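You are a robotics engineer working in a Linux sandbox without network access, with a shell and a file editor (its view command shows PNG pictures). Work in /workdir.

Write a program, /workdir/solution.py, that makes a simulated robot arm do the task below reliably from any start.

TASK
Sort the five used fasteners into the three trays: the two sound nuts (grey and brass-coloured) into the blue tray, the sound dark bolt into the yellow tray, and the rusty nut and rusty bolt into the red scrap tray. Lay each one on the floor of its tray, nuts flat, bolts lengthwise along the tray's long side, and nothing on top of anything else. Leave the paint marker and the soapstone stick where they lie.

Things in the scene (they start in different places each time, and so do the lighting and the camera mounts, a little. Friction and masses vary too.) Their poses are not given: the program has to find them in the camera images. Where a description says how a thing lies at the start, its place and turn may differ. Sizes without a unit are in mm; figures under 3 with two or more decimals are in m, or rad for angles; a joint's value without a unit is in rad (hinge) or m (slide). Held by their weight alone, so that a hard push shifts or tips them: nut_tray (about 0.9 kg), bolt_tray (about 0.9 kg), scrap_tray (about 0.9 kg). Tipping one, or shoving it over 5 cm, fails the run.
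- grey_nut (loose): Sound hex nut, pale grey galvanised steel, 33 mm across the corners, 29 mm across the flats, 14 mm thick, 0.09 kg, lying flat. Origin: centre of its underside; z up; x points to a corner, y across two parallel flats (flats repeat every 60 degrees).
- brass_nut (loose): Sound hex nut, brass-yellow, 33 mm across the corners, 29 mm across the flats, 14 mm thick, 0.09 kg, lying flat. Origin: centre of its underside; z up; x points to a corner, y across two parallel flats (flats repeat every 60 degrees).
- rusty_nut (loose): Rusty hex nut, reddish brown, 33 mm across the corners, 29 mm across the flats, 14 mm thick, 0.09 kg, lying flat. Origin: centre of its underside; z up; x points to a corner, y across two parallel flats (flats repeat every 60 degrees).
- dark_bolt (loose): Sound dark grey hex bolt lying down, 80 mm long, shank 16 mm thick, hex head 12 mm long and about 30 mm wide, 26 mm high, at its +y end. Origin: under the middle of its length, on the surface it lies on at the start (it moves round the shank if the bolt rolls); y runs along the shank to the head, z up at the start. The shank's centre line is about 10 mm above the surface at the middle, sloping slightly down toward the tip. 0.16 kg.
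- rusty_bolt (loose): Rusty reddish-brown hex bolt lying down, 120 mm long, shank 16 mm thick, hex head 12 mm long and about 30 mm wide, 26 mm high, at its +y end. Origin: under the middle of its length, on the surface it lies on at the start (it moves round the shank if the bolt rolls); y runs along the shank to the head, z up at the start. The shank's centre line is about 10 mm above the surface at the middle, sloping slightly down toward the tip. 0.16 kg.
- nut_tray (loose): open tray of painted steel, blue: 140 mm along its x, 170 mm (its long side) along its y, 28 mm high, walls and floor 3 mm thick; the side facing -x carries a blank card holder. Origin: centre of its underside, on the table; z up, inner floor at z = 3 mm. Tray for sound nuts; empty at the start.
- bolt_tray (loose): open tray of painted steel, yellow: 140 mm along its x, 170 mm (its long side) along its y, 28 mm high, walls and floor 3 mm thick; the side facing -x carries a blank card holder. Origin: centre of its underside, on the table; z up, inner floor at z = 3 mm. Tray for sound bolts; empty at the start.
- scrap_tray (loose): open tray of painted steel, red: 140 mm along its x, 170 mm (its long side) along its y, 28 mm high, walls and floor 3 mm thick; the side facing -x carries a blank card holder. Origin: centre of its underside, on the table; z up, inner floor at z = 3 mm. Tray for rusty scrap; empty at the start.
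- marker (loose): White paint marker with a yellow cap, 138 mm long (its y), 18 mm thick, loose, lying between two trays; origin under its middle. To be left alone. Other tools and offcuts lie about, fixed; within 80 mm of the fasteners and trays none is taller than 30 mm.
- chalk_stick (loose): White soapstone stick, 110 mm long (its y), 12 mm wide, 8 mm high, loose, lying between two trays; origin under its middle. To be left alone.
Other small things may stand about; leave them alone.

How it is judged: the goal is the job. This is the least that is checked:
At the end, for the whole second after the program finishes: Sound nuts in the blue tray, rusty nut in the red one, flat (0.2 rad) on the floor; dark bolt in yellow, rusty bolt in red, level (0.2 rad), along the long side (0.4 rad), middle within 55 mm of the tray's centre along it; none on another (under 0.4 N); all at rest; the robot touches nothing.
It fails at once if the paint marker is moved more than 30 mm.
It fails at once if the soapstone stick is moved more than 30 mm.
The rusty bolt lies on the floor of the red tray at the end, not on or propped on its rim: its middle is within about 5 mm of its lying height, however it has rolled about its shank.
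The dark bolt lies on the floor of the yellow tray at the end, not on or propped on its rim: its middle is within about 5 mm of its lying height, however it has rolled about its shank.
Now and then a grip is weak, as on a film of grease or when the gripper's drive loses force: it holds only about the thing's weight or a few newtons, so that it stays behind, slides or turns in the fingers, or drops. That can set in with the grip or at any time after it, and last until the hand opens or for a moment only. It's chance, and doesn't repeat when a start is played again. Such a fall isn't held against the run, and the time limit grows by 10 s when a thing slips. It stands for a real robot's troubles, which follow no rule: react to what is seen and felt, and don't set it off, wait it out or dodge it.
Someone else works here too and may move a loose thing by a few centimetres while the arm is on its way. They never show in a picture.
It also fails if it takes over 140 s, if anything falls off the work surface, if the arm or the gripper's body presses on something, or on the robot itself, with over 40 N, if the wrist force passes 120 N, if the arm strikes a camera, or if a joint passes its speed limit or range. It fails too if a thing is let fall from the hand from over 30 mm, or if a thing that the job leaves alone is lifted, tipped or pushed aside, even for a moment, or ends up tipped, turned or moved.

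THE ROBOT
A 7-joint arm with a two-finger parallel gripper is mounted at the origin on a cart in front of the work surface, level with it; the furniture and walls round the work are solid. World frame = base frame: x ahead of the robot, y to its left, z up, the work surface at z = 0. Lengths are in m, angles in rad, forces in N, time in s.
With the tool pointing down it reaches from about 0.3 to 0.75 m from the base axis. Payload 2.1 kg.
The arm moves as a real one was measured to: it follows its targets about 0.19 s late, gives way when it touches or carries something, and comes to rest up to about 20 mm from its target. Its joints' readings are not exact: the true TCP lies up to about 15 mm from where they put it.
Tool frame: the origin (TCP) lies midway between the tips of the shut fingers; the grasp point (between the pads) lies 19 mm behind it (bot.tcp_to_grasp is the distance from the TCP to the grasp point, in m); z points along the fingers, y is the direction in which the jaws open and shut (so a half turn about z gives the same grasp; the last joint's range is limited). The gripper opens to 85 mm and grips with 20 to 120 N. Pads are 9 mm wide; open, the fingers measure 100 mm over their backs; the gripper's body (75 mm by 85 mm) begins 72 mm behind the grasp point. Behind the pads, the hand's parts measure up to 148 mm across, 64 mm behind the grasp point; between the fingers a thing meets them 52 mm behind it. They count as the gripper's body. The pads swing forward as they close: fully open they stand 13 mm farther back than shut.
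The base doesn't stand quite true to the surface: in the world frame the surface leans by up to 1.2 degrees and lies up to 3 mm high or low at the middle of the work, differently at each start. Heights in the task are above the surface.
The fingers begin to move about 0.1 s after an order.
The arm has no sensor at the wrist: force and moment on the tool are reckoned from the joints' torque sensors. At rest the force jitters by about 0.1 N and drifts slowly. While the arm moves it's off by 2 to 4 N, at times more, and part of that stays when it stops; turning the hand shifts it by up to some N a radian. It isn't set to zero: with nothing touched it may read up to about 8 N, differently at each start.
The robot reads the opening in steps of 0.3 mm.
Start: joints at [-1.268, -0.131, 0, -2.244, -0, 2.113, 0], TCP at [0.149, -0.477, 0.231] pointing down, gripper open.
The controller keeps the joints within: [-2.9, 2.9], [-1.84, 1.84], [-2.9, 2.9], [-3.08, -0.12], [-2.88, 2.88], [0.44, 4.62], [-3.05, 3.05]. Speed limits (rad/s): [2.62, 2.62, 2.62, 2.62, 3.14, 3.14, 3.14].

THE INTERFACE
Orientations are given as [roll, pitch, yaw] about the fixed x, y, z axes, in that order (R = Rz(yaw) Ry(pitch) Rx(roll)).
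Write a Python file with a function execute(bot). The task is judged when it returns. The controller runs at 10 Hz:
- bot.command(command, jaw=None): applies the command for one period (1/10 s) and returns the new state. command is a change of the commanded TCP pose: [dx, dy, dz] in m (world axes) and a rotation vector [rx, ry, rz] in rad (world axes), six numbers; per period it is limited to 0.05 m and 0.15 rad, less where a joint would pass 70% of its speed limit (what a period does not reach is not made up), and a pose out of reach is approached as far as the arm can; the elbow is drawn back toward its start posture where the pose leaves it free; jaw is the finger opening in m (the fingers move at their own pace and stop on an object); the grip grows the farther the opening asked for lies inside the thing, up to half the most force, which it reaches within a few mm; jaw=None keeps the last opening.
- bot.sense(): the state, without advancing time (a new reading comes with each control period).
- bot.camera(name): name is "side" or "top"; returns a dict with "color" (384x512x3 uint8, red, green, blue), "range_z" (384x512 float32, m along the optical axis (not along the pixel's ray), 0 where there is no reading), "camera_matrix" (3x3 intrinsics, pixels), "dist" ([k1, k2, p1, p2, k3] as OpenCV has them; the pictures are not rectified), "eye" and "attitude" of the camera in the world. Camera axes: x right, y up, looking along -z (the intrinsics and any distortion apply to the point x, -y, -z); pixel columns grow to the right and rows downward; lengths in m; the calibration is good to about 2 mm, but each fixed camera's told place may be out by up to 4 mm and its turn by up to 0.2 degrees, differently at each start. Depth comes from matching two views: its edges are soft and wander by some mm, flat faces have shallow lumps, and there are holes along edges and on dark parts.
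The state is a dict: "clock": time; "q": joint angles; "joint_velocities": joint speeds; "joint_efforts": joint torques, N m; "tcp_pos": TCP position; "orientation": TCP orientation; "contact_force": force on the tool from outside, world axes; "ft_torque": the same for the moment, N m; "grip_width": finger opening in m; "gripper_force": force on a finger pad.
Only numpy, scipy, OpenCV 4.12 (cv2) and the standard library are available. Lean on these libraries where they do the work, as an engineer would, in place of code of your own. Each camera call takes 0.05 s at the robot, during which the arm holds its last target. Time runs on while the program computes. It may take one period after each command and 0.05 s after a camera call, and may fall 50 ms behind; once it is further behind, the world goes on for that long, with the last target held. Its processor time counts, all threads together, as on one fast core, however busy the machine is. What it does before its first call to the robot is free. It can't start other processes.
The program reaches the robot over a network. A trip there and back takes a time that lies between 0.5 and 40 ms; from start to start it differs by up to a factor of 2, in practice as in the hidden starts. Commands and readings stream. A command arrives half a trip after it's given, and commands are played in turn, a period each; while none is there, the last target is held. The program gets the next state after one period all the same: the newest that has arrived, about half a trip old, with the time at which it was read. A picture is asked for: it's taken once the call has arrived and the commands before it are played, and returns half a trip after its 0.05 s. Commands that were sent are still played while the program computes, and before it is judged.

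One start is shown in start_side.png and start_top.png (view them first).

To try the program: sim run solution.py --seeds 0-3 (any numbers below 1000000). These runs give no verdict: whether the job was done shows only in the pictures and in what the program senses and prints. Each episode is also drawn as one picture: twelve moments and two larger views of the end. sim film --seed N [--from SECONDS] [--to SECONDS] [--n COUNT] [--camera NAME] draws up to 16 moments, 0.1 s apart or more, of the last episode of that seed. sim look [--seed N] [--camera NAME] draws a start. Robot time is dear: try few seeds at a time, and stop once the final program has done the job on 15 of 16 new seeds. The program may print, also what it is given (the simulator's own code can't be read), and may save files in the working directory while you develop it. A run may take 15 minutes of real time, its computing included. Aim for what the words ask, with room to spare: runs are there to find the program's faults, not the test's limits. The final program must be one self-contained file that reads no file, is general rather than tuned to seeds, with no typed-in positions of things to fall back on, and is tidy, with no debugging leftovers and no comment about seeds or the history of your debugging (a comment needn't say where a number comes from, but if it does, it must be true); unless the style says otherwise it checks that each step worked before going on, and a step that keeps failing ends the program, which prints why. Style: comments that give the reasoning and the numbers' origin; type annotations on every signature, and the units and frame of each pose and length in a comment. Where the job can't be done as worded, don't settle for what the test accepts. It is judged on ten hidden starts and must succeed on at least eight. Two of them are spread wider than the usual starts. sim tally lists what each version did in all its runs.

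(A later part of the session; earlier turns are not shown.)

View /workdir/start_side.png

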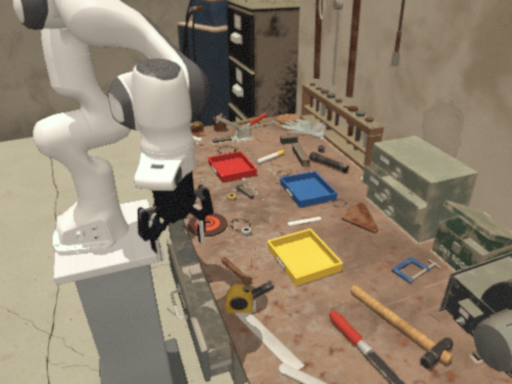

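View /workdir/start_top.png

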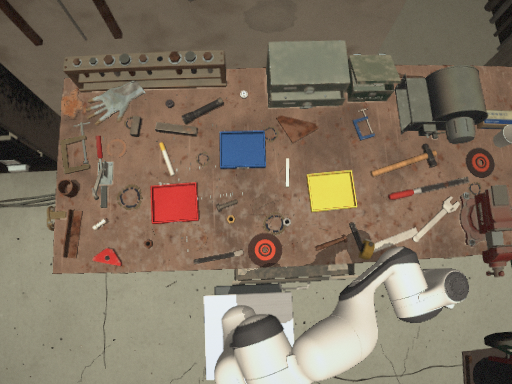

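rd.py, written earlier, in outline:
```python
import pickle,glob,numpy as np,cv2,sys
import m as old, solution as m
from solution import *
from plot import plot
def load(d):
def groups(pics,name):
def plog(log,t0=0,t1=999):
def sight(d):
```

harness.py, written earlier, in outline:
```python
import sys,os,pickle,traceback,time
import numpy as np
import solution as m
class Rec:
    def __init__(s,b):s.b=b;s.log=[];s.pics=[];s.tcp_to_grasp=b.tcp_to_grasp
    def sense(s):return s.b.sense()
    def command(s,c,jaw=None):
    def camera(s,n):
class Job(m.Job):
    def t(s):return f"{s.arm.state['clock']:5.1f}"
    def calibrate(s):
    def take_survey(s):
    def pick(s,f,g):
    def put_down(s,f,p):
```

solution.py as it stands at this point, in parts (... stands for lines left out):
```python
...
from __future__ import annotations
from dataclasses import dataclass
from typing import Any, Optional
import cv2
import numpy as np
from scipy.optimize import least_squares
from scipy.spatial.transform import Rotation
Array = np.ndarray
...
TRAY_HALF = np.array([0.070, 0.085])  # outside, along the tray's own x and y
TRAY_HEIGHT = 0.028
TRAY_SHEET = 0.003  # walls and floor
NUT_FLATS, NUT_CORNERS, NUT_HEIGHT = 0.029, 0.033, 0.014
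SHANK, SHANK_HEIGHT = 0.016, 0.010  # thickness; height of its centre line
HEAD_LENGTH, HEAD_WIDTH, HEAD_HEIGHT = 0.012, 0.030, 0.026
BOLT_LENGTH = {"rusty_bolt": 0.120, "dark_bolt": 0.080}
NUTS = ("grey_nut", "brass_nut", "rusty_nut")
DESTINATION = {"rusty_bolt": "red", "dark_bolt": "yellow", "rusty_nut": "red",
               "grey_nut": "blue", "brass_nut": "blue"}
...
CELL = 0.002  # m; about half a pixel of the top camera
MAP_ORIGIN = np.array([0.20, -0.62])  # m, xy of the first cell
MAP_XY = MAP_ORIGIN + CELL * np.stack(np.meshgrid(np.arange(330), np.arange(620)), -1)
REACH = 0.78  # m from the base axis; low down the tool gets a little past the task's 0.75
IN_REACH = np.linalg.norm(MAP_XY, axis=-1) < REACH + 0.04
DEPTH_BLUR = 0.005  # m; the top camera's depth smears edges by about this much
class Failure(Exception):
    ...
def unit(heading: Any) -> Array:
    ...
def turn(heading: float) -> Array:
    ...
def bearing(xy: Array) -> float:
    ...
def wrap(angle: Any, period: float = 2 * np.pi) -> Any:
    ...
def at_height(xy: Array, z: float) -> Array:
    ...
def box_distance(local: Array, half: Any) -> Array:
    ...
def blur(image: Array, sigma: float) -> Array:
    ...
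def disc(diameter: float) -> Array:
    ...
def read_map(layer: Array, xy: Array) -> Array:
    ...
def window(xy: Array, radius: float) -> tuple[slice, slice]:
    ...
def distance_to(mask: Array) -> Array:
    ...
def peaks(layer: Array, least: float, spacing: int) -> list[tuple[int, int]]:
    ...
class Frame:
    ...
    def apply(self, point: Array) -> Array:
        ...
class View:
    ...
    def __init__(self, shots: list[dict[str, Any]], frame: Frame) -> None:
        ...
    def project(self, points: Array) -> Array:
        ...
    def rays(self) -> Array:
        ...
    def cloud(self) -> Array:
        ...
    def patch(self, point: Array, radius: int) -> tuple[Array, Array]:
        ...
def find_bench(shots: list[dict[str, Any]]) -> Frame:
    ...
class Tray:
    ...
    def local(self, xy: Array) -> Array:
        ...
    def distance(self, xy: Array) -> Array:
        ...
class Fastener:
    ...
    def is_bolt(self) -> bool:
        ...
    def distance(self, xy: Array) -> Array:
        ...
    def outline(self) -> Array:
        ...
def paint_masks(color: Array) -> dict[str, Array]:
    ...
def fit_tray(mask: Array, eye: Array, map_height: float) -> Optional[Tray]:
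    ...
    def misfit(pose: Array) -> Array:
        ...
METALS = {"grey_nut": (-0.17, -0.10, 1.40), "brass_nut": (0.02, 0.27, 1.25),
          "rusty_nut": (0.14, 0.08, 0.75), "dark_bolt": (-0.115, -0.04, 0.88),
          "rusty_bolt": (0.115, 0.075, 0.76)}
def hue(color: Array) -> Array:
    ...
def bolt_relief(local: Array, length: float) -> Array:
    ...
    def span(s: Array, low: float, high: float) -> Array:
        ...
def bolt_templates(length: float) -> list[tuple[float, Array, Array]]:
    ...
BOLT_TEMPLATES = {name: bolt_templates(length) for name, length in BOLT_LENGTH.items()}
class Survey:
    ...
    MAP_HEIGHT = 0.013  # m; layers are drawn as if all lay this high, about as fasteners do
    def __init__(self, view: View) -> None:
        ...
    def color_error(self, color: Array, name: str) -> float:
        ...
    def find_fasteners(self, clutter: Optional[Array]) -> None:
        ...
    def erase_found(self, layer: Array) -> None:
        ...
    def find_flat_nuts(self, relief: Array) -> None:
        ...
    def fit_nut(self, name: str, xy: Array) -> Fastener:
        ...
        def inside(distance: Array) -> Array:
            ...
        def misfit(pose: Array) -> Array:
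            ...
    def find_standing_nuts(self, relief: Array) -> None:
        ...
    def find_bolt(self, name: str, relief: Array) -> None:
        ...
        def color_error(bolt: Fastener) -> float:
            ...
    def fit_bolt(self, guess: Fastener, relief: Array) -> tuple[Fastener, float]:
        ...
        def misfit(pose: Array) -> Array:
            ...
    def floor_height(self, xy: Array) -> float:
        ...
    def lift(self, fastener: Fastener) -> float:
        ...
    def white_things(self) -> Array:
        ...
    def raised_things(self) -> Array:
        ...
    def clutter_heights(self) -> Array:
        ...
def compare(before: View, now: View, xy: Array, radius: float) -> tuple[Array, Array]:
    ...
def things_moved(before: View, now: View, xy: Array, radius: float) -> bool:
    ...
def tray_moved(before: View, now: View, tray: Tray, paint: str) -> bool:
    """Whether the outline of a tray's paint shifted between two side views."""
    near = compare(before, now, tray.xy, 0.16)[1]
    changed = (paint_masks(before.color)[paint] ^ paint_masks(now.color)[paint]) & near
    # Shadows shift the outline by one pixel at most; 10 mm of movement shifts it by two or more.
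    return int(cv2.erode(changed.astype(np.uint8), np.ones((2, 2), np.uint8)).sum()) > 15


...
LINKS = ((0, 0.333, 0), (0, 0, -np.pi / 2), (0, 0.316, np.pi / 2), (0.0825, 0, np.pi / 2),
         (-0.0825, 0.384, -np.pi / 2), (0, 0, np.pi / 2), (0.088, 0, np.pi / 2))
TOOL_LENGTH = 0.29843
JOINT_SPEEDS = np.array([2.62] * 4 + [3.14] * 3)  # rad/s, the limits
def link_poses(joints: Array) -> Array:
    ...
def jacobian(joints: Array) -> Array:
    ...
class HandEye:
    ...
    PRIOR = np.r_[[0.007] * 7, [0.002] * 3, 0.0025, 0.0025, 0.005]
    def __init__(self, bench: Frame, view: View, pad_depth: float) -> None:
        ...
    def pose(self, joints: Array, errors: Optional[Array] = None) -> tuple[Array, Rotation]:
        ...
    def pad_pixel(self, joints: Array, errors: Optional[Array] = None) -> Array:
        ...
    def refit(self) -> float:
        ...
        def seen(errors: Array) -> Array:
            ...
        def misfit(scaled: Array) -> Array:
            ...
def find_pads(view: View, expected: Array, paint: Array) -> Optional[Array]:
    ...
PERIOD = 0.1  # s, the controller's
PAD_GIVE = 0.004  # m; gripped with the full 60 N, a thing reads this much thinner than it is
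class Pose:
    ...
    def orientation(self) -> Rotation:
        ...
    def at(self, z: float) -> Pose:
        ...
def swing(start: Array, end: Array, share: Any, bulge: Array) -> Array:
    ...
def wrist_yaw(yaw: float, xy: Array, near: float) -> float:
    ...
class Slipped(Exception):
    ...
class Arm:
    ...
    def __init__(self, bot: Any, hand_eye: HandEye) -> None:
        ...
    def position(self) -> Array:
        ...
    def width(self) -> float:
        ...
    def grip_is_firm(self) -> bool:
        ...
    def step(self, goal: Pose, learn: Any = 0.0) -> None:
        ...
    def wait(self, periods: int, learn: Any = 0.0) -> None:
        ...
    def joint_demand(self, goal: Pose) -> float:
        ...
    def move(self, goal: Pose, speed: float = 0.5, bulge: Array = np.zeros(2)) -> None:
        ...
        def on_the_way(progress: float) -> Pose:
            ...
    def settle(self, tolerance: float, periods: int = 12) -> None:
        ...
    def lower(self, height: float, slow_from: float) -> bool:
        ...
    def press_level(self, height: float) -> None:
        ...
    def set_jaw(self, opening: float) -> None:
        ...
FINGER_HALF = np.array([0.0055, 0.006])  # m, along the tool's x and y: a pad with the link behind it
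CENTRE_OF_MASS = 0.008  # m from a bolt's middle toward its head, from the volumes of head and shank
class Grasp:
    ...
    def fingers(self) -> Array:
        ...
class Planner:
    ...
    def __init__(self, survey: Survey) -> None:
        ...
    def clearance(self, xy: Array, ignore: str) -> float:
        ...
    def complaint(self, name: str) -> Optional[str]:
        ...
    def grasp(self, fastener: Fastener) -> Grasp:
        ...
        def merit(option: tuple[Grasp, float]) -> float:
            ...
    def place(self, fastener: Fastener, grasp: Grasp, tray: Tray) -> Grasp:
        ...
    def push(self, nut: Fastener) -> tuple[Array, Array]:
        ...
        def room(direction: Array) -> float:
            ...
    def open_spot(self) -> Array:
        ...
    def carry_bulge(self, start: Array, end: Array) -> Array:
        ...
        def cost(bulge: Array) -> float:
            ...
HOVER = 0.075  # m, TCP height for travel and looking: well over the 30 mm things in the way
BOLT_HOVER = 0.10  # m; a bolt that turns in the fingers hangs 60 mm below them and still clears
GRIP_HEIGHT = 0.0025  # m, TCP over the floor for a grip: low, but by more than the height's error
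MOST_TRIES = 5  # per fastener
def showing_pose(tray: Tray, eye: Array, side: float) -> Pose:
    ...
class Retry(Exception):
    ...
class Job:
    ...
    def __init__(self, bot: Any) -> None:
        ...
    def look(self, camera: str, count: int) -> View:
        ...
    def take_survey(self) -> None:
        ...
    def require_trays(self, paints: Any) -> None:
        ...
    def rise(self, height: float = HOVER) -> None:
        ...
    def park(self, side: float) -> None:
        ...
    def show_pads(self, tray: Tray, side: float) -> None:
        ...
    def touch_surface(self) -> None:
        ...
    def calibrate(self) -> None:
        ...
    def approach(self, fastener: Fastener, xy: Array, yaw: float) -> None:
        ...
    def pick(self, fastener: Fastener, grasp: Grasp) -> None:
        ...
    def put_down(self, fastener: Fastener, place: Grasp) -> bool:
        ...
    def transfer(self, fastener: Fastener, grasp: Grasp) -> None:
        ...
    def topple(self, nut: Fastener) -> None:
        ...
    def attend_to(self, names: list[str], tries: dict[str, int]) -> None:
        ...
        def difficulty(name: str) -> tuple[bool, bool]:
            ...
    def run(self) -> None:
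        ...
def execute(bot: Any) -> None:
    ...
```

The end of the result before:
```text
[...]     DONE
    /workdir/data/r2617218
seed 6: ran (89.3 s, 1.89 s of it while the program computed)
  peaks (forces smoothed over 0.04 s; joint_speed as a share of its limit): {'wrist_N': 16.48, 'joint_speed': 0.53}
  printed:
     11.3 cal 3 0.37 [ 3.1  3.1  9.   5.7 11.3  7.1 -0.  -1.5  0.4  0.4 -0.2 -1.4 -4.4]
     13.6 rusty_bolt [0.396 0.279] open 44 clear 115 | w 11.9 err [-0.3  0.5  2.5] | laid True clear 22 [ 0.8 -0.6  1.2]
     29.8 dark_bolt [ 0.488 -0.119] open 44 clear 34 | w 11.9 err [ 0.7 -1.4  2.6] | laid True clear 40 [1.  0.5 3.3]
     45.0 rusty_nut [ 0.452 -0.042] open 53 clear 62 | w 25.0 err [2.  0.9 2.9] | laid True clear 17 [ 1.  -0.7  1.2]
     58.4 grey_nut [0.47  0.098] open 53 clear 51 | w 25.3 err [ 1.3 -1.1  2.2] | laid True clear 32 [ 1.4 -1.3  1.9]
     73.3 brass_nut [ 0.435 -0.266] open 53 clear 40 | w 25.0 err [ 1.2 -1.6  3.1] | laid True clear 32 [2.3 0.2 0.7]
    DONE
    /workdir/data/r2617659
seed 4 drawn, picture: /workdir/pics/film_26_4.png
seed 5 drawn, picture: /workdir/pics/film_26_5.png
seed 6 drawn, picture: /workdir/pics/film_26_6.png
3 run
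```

```bash
cd /workdir; python3 - <<'E'
s=open('solution.py').read()
s=s.replace("10 mm of movement shifts it by two or more.","a move of centimetres shifts it by two or more.").replace(".sum()) > 15",".sum()) > 5")
open('solution.py','w').write(s)
from rd import *
for d in('r2618177','r2617218','r2617659'):errs('data/'+d)
E
cat > inject.py <<'E'
"""Fault injection for development: overrides the jaw order or spoils a plan."""
import sys;sys.path.insert(0,'/workdir');sys.dont_write_bytecode=True
import harness,numpy as np,solution as m
def make(faults):
  class J(harness.Job):
    def __init__(s,bot):
        super().__init__(bot);s.faults={k:list(v) for k,v in faults.items()};s.f=None;s.n=None;raw=bot.command
        def command(c,jaw=None):
            if s.n is not None and s.f and 'at' in s.f:
                s.n+=1
                if s.f['at']<=s.n<s.f['at']+s.f['dur']:jaw=s.f['jaw']
            return raw(c,jaw)
        bot.command=command
    def transfer(s,f,g):
        s.f=(s.faults.get(f.name) or [None]).pop(0);s.n=None
        if s.f:print('INJECT',s.f)
        if s.f and 'off' in s.f:g.xy=g.xy+s.f['off']*m.unit(f.heading if f.is_bolt else g.yaw)
        if s.f and 'shift' in s.f:
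            P=s.planner;raw=P.place
            def place(f,g,t):
                p=raw(f,g,t);p.xy=t.xy+m.turn(t.yaw)@s.f['shift'];return p
            P.place=place
        try:super().transfer(f,g)
        finally:s.n=None
    def pick(s,f,g):
        super().pick(f,g);s.n=0
    def put_down(s,f,p):
        a=s.arm
        if not hasattr(a,'raw'):
            a.raw=a.press_level
            def pl(h):
                print('\n   press from',round((a.position[2]-h)*1e3),s.t(),end=' ');a.raw(h);print('to',round((a.position[2]-h)*1e3),s.t(),end=' ')
            a.press_level=pl
        return super().put_down(f,p)
    def topple(s,n):
        print(s.t(),'topple',n);super().topple(n)
  return J
E
cat > inj1.py <<'E'
import sys;sys.path.insert(0,'/workdir');sys.dont_write_bytecode=True
import harness,inject
def execute(bot):
    harness.run(bot,inject.make({'rusty_bolt':[dict(off=.02,at=14,dur=6,jaw=.0155)],'dark_bolt':[dict(off=-.022,at=14,dur=6,jaw=.0155)],
      'rusty_nut':[dict(at=20,dur=3,jaw=.034)],'grey_nut':[dict(off=.007,at=14,dur=6,jaw=.0284)],'brass_nut':[dict(shift=[-.066,0])]}))
E
sim run inj1.py --seeds 5
```

```text
rusty_bolt in tool at pick [-8.8  1.3] at place [-6.9 -1.7] yaws -1.0 -1.0 turn -0.56
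dark_bolt in tool at pick [ 7.1 -1.2] at place [7.9 0.5] yaws 1.62 1.62 turn 0.06
rusty_nut in tool at pick [-1.8  0.3] at place [-1.5  1.1] yaws -1.36 -1.36 turn 0.36
grey_nut in tool at pick [1.2 2.2] at place [1.3 2. ] yaws -1.3 -1.3 turn -0.5
brass_nut in tool at pick [-0.6 -0.4] at place [ 0.9 -2.2] yaws 0.79 0.79 turn -0.41
rusty_bolt in tool at pick [7.7 1.2] at place [11.   1.4] yaws -0.6 -0.6 turn -1.14
dark_bolt in tool at pick [4.9 0.2] at place [ 5.5 -0.1] yaws -0.66 -0.66 turn -0.81
rusty_nut in tool at pick [-2.6  1.6] at place [-3.  -1.2] yaws 0.09 0.09 turn -0.22
grey_nut in tool at pick [-0.7 -1.5] at place [-2.   3.1] yaws 0.78 0.78 turn -0.38
brass_nut in tool at pick [-0.4 -1.5] at place [0.1 1.5] yaws 0.43 0.43 turn -0.07
rusty_bolt in tool at pick [7.4 0.1] at place [ 6.  -1.5] yaws 2.07 2.07 turn -0.49
dark_bolt in tool at pick [-8.3 -1.6] at place [-3.4 -1.1] yaws 0.24 0.24 turn 1.47
rusty_nut in tool at pick [-1.9 -0.9] at place [ 0.4 -1.1] yaws 0.87 0.87 turn 0.19
grey_nut in tool at pick [-0.5 -1.6] at place [ 2.9 -1.3] yaws 0.55 0.55 turn -0.06
brass_nut in tool at pick [-1.8 -0.9] at place [2.5 1.1] yaws -0.5 -0.5 turn -0.05
seed 5: ran (112.21 s, 2.34 s of it while the program computed)
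  peaks (forces smoothed over 0.04 s; joint_speed as a share of its limit): {'wrist_N': 17.47, 'joint_speed': 0.54}
  printed:
     10.7 cal 3 0.43 [ 1.8  1.4 10.2  0.  10.5  9.   0.  -1.2  1.3  0.3 -1.4 -1.2 -4.2]
    INJECT {'off': 0.02, 'at': 14, 'dur': 6, 'jaw': 0.0155}
     12.8 rusty_bolt [0.397 0.192] open 44 clear 43 | w 11.9 err [0.9 0.7 3.2] 
       press from 39  22.3 to 2  24.5 | laid True clear 22 [3.6 2.2 4.3]
    INJECT {'off': -0.022, 'at': 14, 'dur': 6, 'jaw': 0.0155}
     27.6 dark_bolt [0.538 0.113] open 44 clear 57 | w 11.6 err [ 2.  -2.3  3.4] 
       press from 49  37.4 to 7  44.8 | laid True clear 40 [0.6 4.7 9.1]
    INJECT {'at': 20, 'dur': 3, 'jaw': 0.034}
     48.9 rusty_nut [ 0.539 -0.03 ] open 53 clear 83 | w 25.0 err [ 1.6 -0.1  3.6] rusty_nut: it slipped from the fingers
     58.3 rusty_nut [ 0.541 -0.03 ] open 53 clear 77 | w 25.3 err [1.5 2.  3.4] | laid True clear 15 [3.2 0.9 2.2]
     71.4 {'rusty_nut': 'stands on edge'}
     71.4 topple Fastener(name='rusty_nut', xy=array([ 0.513, -0.251]), heading=1.2421968225829567, standing=True)
    rusty_nut: something was moved while the arm was on its way
    INJECT {'off': 0.007, 'at': 14, 'dur': 6, 'jaw': 0.0284}
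     76.8 grey_nut [0.432 0.075] open 53 clear 107 | w 24.8 err [ 1.7 -0.7  3.3] | laid True clear 32 [1.1 0.5 4.2]
     89.5 {'rusty_nut': 'stands on edge'}
    INJECT {'shift': [-0.066, 0]}
     89.5 brass_nut [ 0.447 -0.399] open 53 clear 34 | w 25.3 err [ 1.  -1.2  3.5] | laid False clear 32 [-5.  -3.1 27.5]
    105.3 {'rusty_nut': 'stands on edge', 'brass_nut': 'is not to be seen'}
    | laid True clear 32 [1.7 0.6 2.5]
    Traceback (most recent call last):
      File "/workdir/harness.py", line 34, in run
        job=J(r);job.run();print('DONE')
                 ~~~~~~~^^
      File "/workdir/solution.py", line 1270, in run
        following = self.survey.fasteners[names[:2][-1]].xy
                    ~~~~~~~~~~~~~~~~~~~~~^^^^^^^^^^^^^^^
    KeyError: 'brass_nut'
    
    /workdir/data/r2644840
seed 5 drawn, picture: /workdir/pics/film_27_5.png
1 run
```

```bash
cd /workdir; wc -l solution.py; cat >> rd.py <<'E'
def surveys(d):
    log,ev,si,to,pics=load(d);T=groups(pics,'top');F=find_bench(T[0]);cl=None
    for k in T:
        if k and len(T[k])==4:
            S=Survey(View(T[k],F));S.find_fasteners(cl)
            if cl is None and len(S.fasteners)==5:cl=S.clutter_heights()
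            yield log[k-1][2]['clock'],S
def zoom(S,xy,r=.11,k=4):
    w=window(xy,r);a=S.color[w][...,::-1].astype('u1');b=cv2.applyColorMap(((S.relief[w]+.005)/.035*255).clip(0,255).astype('u1'),cv2.COLORMAP_TURBO)
    return cv2.resize(np.vstack([x.transpose(1,0,2)[::-1,::-1] for x in(a,b)]),(110*k,220*k),interpolation=cv2.INTER_CUBIC)
E
python3 - <<'E'
from rd import *
d='data/r2644840';o=[]
for t,S in surveys(d):
    if t>70:o.append(zoom(S,S.trays['red'].xy));print(t,S.fasteners.get('rusty_nut'))
cv2.imwrite('pics/t.png',np.hstack(o));plog(load(d)[0],35,47)
E
sim film --seed 5 --from 36 --to 46 --n 8
```

View /workdir/pics/t.png

View /workdir/pics/p.png

```text
1287 solution.py
71.375 Fastener(name='rusty_nut', xy=array([ 0.513, -0.251]), heading=1.2421968225829567, standing=True)
76.7917 Fastener(name='rusty_nut', xy=array([ 0.513, -0.251]), heading=np.float64(0.8328407079663623), standing=False)
89.4917 Fastener(name='rusty_nut', xy=array([ 0.513, -0.251]), heading=1.3782263437371312, standing=True)
105.3417 Fastener(name='rusty_nut', xy=array([ 0.513, -0.251]), heading=1.18840294145368, standing=True)
picture: /workdir/pics/part_0_5.png
```

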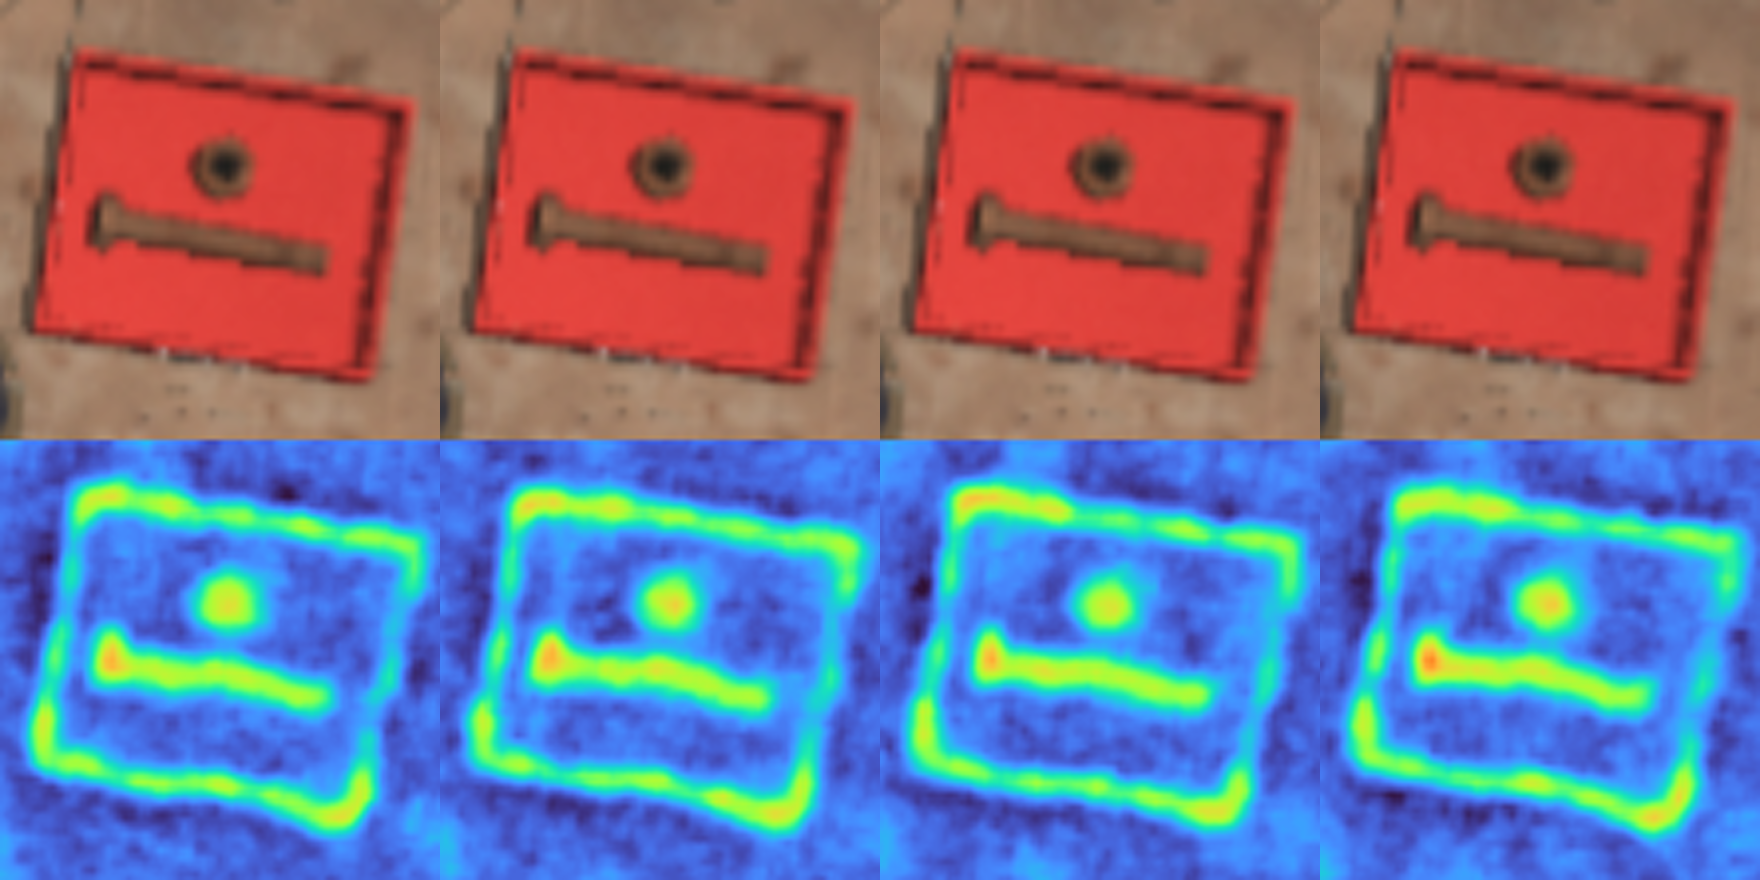

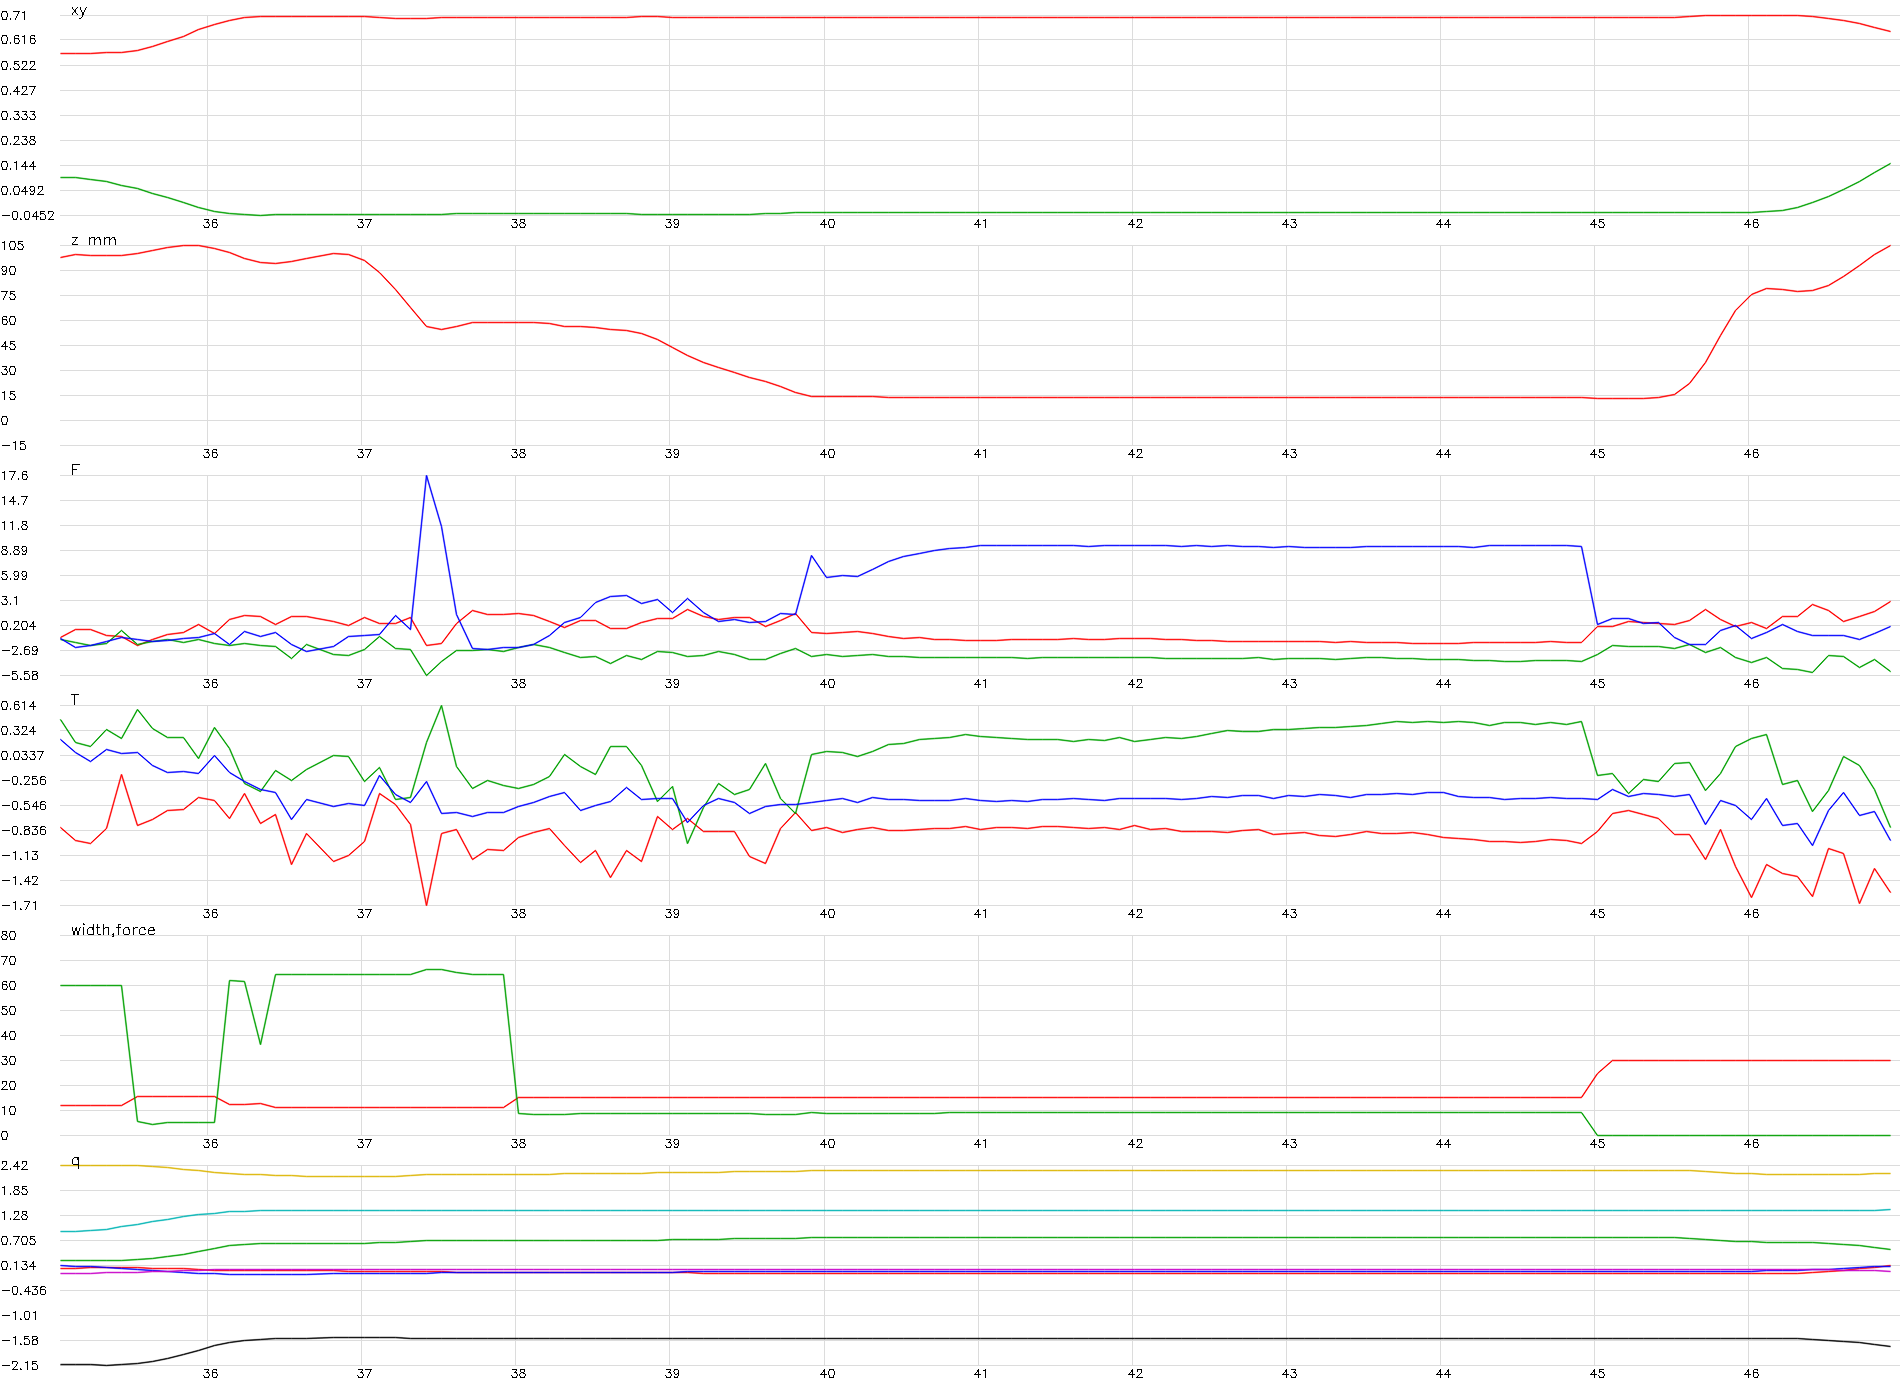

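```bash
cd /workdir; cat > ns.py <<'E'
from rd import *
import os
rows={}
def feats(S,val,cell,rr):
    c=unit(np.arange(16)*np.pi/8);ring=MAP_XY[cell]+rr*c;v=np.sort(read_map(val,ring))
    return v[1]/val[cell],v[3]/val[cell],np.median(read_map(S.color,ring),0)
for d in sorted(glob.glob('data/r*')):
    seen={}
    for t,S in surveys(d):
        val=S.color.max(-1);h=blur(val,4)/blur(val,1.2)
        rel=blur(np.clip(S.relief,0,.04)*~S.paint,2)
        for cell in peaks(h*(rel>.005)*IN_REACH,1.25,9):
            xy=MAP_XY[cell];n=[f.name for f in S.fasteners.values() if not f.is_bolt and np.linalg.norm(f.xy-xy)<.006]
            a,b,col=feats(S,val,cell,.011);a2,b2,col2=feats(S,val,cell,.0115)
            g=feats(S,S.grey,cell,.0115)[0]
            if n:key=(n[0],'tray' if S.floor_height(xy) else 'bench');nm=n[0]
            else:key=('false','');nm=min(NUTS,key=lambda k:S.color_error(col,k))
            if n or (b>1.4 and S.color_error(col,nm)<.2):rows.setdefault(key,[]).append((h[cell],g,a,b,S.color_error(col,nm),S.color_error(col2,nm),rel[cell]*1e3,val[cell]/S.bench_color.max()))
for k,v in sorted(rows.items()):v=np.array(v);print(k,len(v),'\n  min',v.min(0).round(2),'\n  med',np.median(v,0).round(2),'\n  max',v.max(0).round(2))
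E
OMP_NUM_THREADS=1 python3 ns.py; grep -n "^class \|^def \|^# ===" solution.py
```

```text
('brass_nut', 'bench') 54 
  min [ 1.96  2.68  2.8   2.85  0.01  0.01 10.78  0.21] 
  med [ 2.77  3.8   4.76  4.99  0.03  0.02 13.13  0.24] 
  max [ 3.06  4.61  5.57  5.77  0.04  0.04 15.85  0.43]
('brass_nut', 'tray') 7 
  min [ 2.18  2.8   3.21  3.22  0.07  0.07 10.45  0.23] 
  med [ 2.56  3.83  4.46  4.56  0.08  0.11 12.35  0.26] 
  max [ 2.73  4.26  4.95  5.09  0.12  0.14 14.33  0.36]
('false', '') 319 
  min [1.26 0.93 0.96 1.4  0.04 0.03 5.   0.2 ] 
  med [ 1.38  1.32  1.35  1.58  0.16  0.16 11.8   0.54] 
  max [ 2.29  2.09  2.12  2.73  0.2   0.24 39.88  0.72]
('grey_nut', 'bench') 45 
  min [1.96 2.85 2.75 2.94 0.01 0.   8.48 0.2 ] 
  med [ 2.74  4.75  4.75  4.96  0.02  0.02 13.08  0.23] 
  max [ 3.05  5.68  5.64  5.9   0.04  0.03 15.64  0.38]
('grey_nut', 'tray') 17 
  min [2.03 3.   2.87 2.88 0.04 0.04 8.31 0.2 ] 
  med [ 2.66  4.72  4.59  4.68  0.06  0.07 10.73  0.22] 
  max [ 2.91  5.45  5.25  5.33  0.11  0.09 12.78  0.38]
('rusty_nut', 'bench') 35 
  min [1.61 1.64 1.92 1.97 0.02 0.01 9.73 0.21] 
  med [ 2.25  2.42  3.09  3.16  0.04  0.04 12.94  0.24] 
  max [ 2.47  2.74  3.43  3.58  0.07  0.06 15.54  0.38]
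('rusty_nut', 'tray') 27 
  min [1.73 1.64 1.76 1.82 0.07 0.1  8.55 0.2 ] 
  med [ 2.51  2.29  3.08  3.19  0.13  0.16 10.92  0.24] 
  max [ 2.74  2.6   3.4   3.53  0.2   0.23 15.03  0.43]
50:class Failure(Exception):
54:# ======================================== Geometry ========================================
56:def unit(heading: Any) -> Array:
61:def turn(heading: float) -> Array:
66:def bearing(xy: Array) -> float:
71:def wrap(angle: Any, period: float = 2 * np.pi) -> Any:
76:def at_height(xy: Array, z: float) -> Array:
81:def box_distance(local: Array, half: Any) -> Array:
89:def blur(image: Array, sigma: float) -> Array:
94:def disc(diameter: float) -> Array:
99:def read_map(layer: Array, xy: Array) -> Array:
106:def window(xy: Array, radius: float) -> tuple[slice, slice]:
113:def distance_to(mask: Array) -> Array:
118:def peaks(layer: Array, least: float, spacing: int) -> list[tuple[int, int]]:
124:# ======================================== Cameras ========================================
127:class Frame:
137:class View:
183:def find_bench(shots: list[dict[str, Any]]) -> Frame:
199:# ======================================== Things ========================================
202:class Tray:
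217:class Fastener:
247:# ======================================== Perception ========================================
249:def paint_masks(color: Array) -> dict[str, Array]:
260:def fit_tray(mask: Array, eye: Array, map_height: float) -> Optional[Tray]:
294:def hue(color: Array) -> Array:
299:def bolt_relief(local: Array, length: float) -> Array:
313:def bolt_templates(length: float) -> list[tuple[float, Array, Array]]:
330:class Survey:
547:def compare(before: View, now: View, xy: Array, radius: float) -> tuple[Array, Array]:
556:def things_moved(before: View, now: View, xy: Array, radius: float) -> bool:
568:def tray_moved(before: View, now: View, tray: Tray, paint: str) -> bool:
576:# ======================================== Calibration ========================================
588:def link_poses(joints: Array) -> Array:
598:def jacobian(joints: Array) -> Array:
605:class HandEye:
651:def find_pads(view: View, expected: Array, paint: Array) -> Optional[Array]:
670:# ======================================== Motion ========================================
677:class Pose:
691:def swing(start: Array, end: Array, share: Any, bulge: Array) -> Array:
699:def wrist_yaw(yaw: float, xy: Array, near: float) -> float:
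707:class Slipped(Exception):
711:class Arm:
871:# ======================================== Planning ========================================
878:class Grasp:
893:class Planner:
1022:# ======================================== The job ========================================
1030:def showing_pose(tray: Tray, eye: Array, side: float) -> Pose:
1048:class Retry(Exception):
1052:class Job:
1280:def execute(bot: Any) -> None:
```

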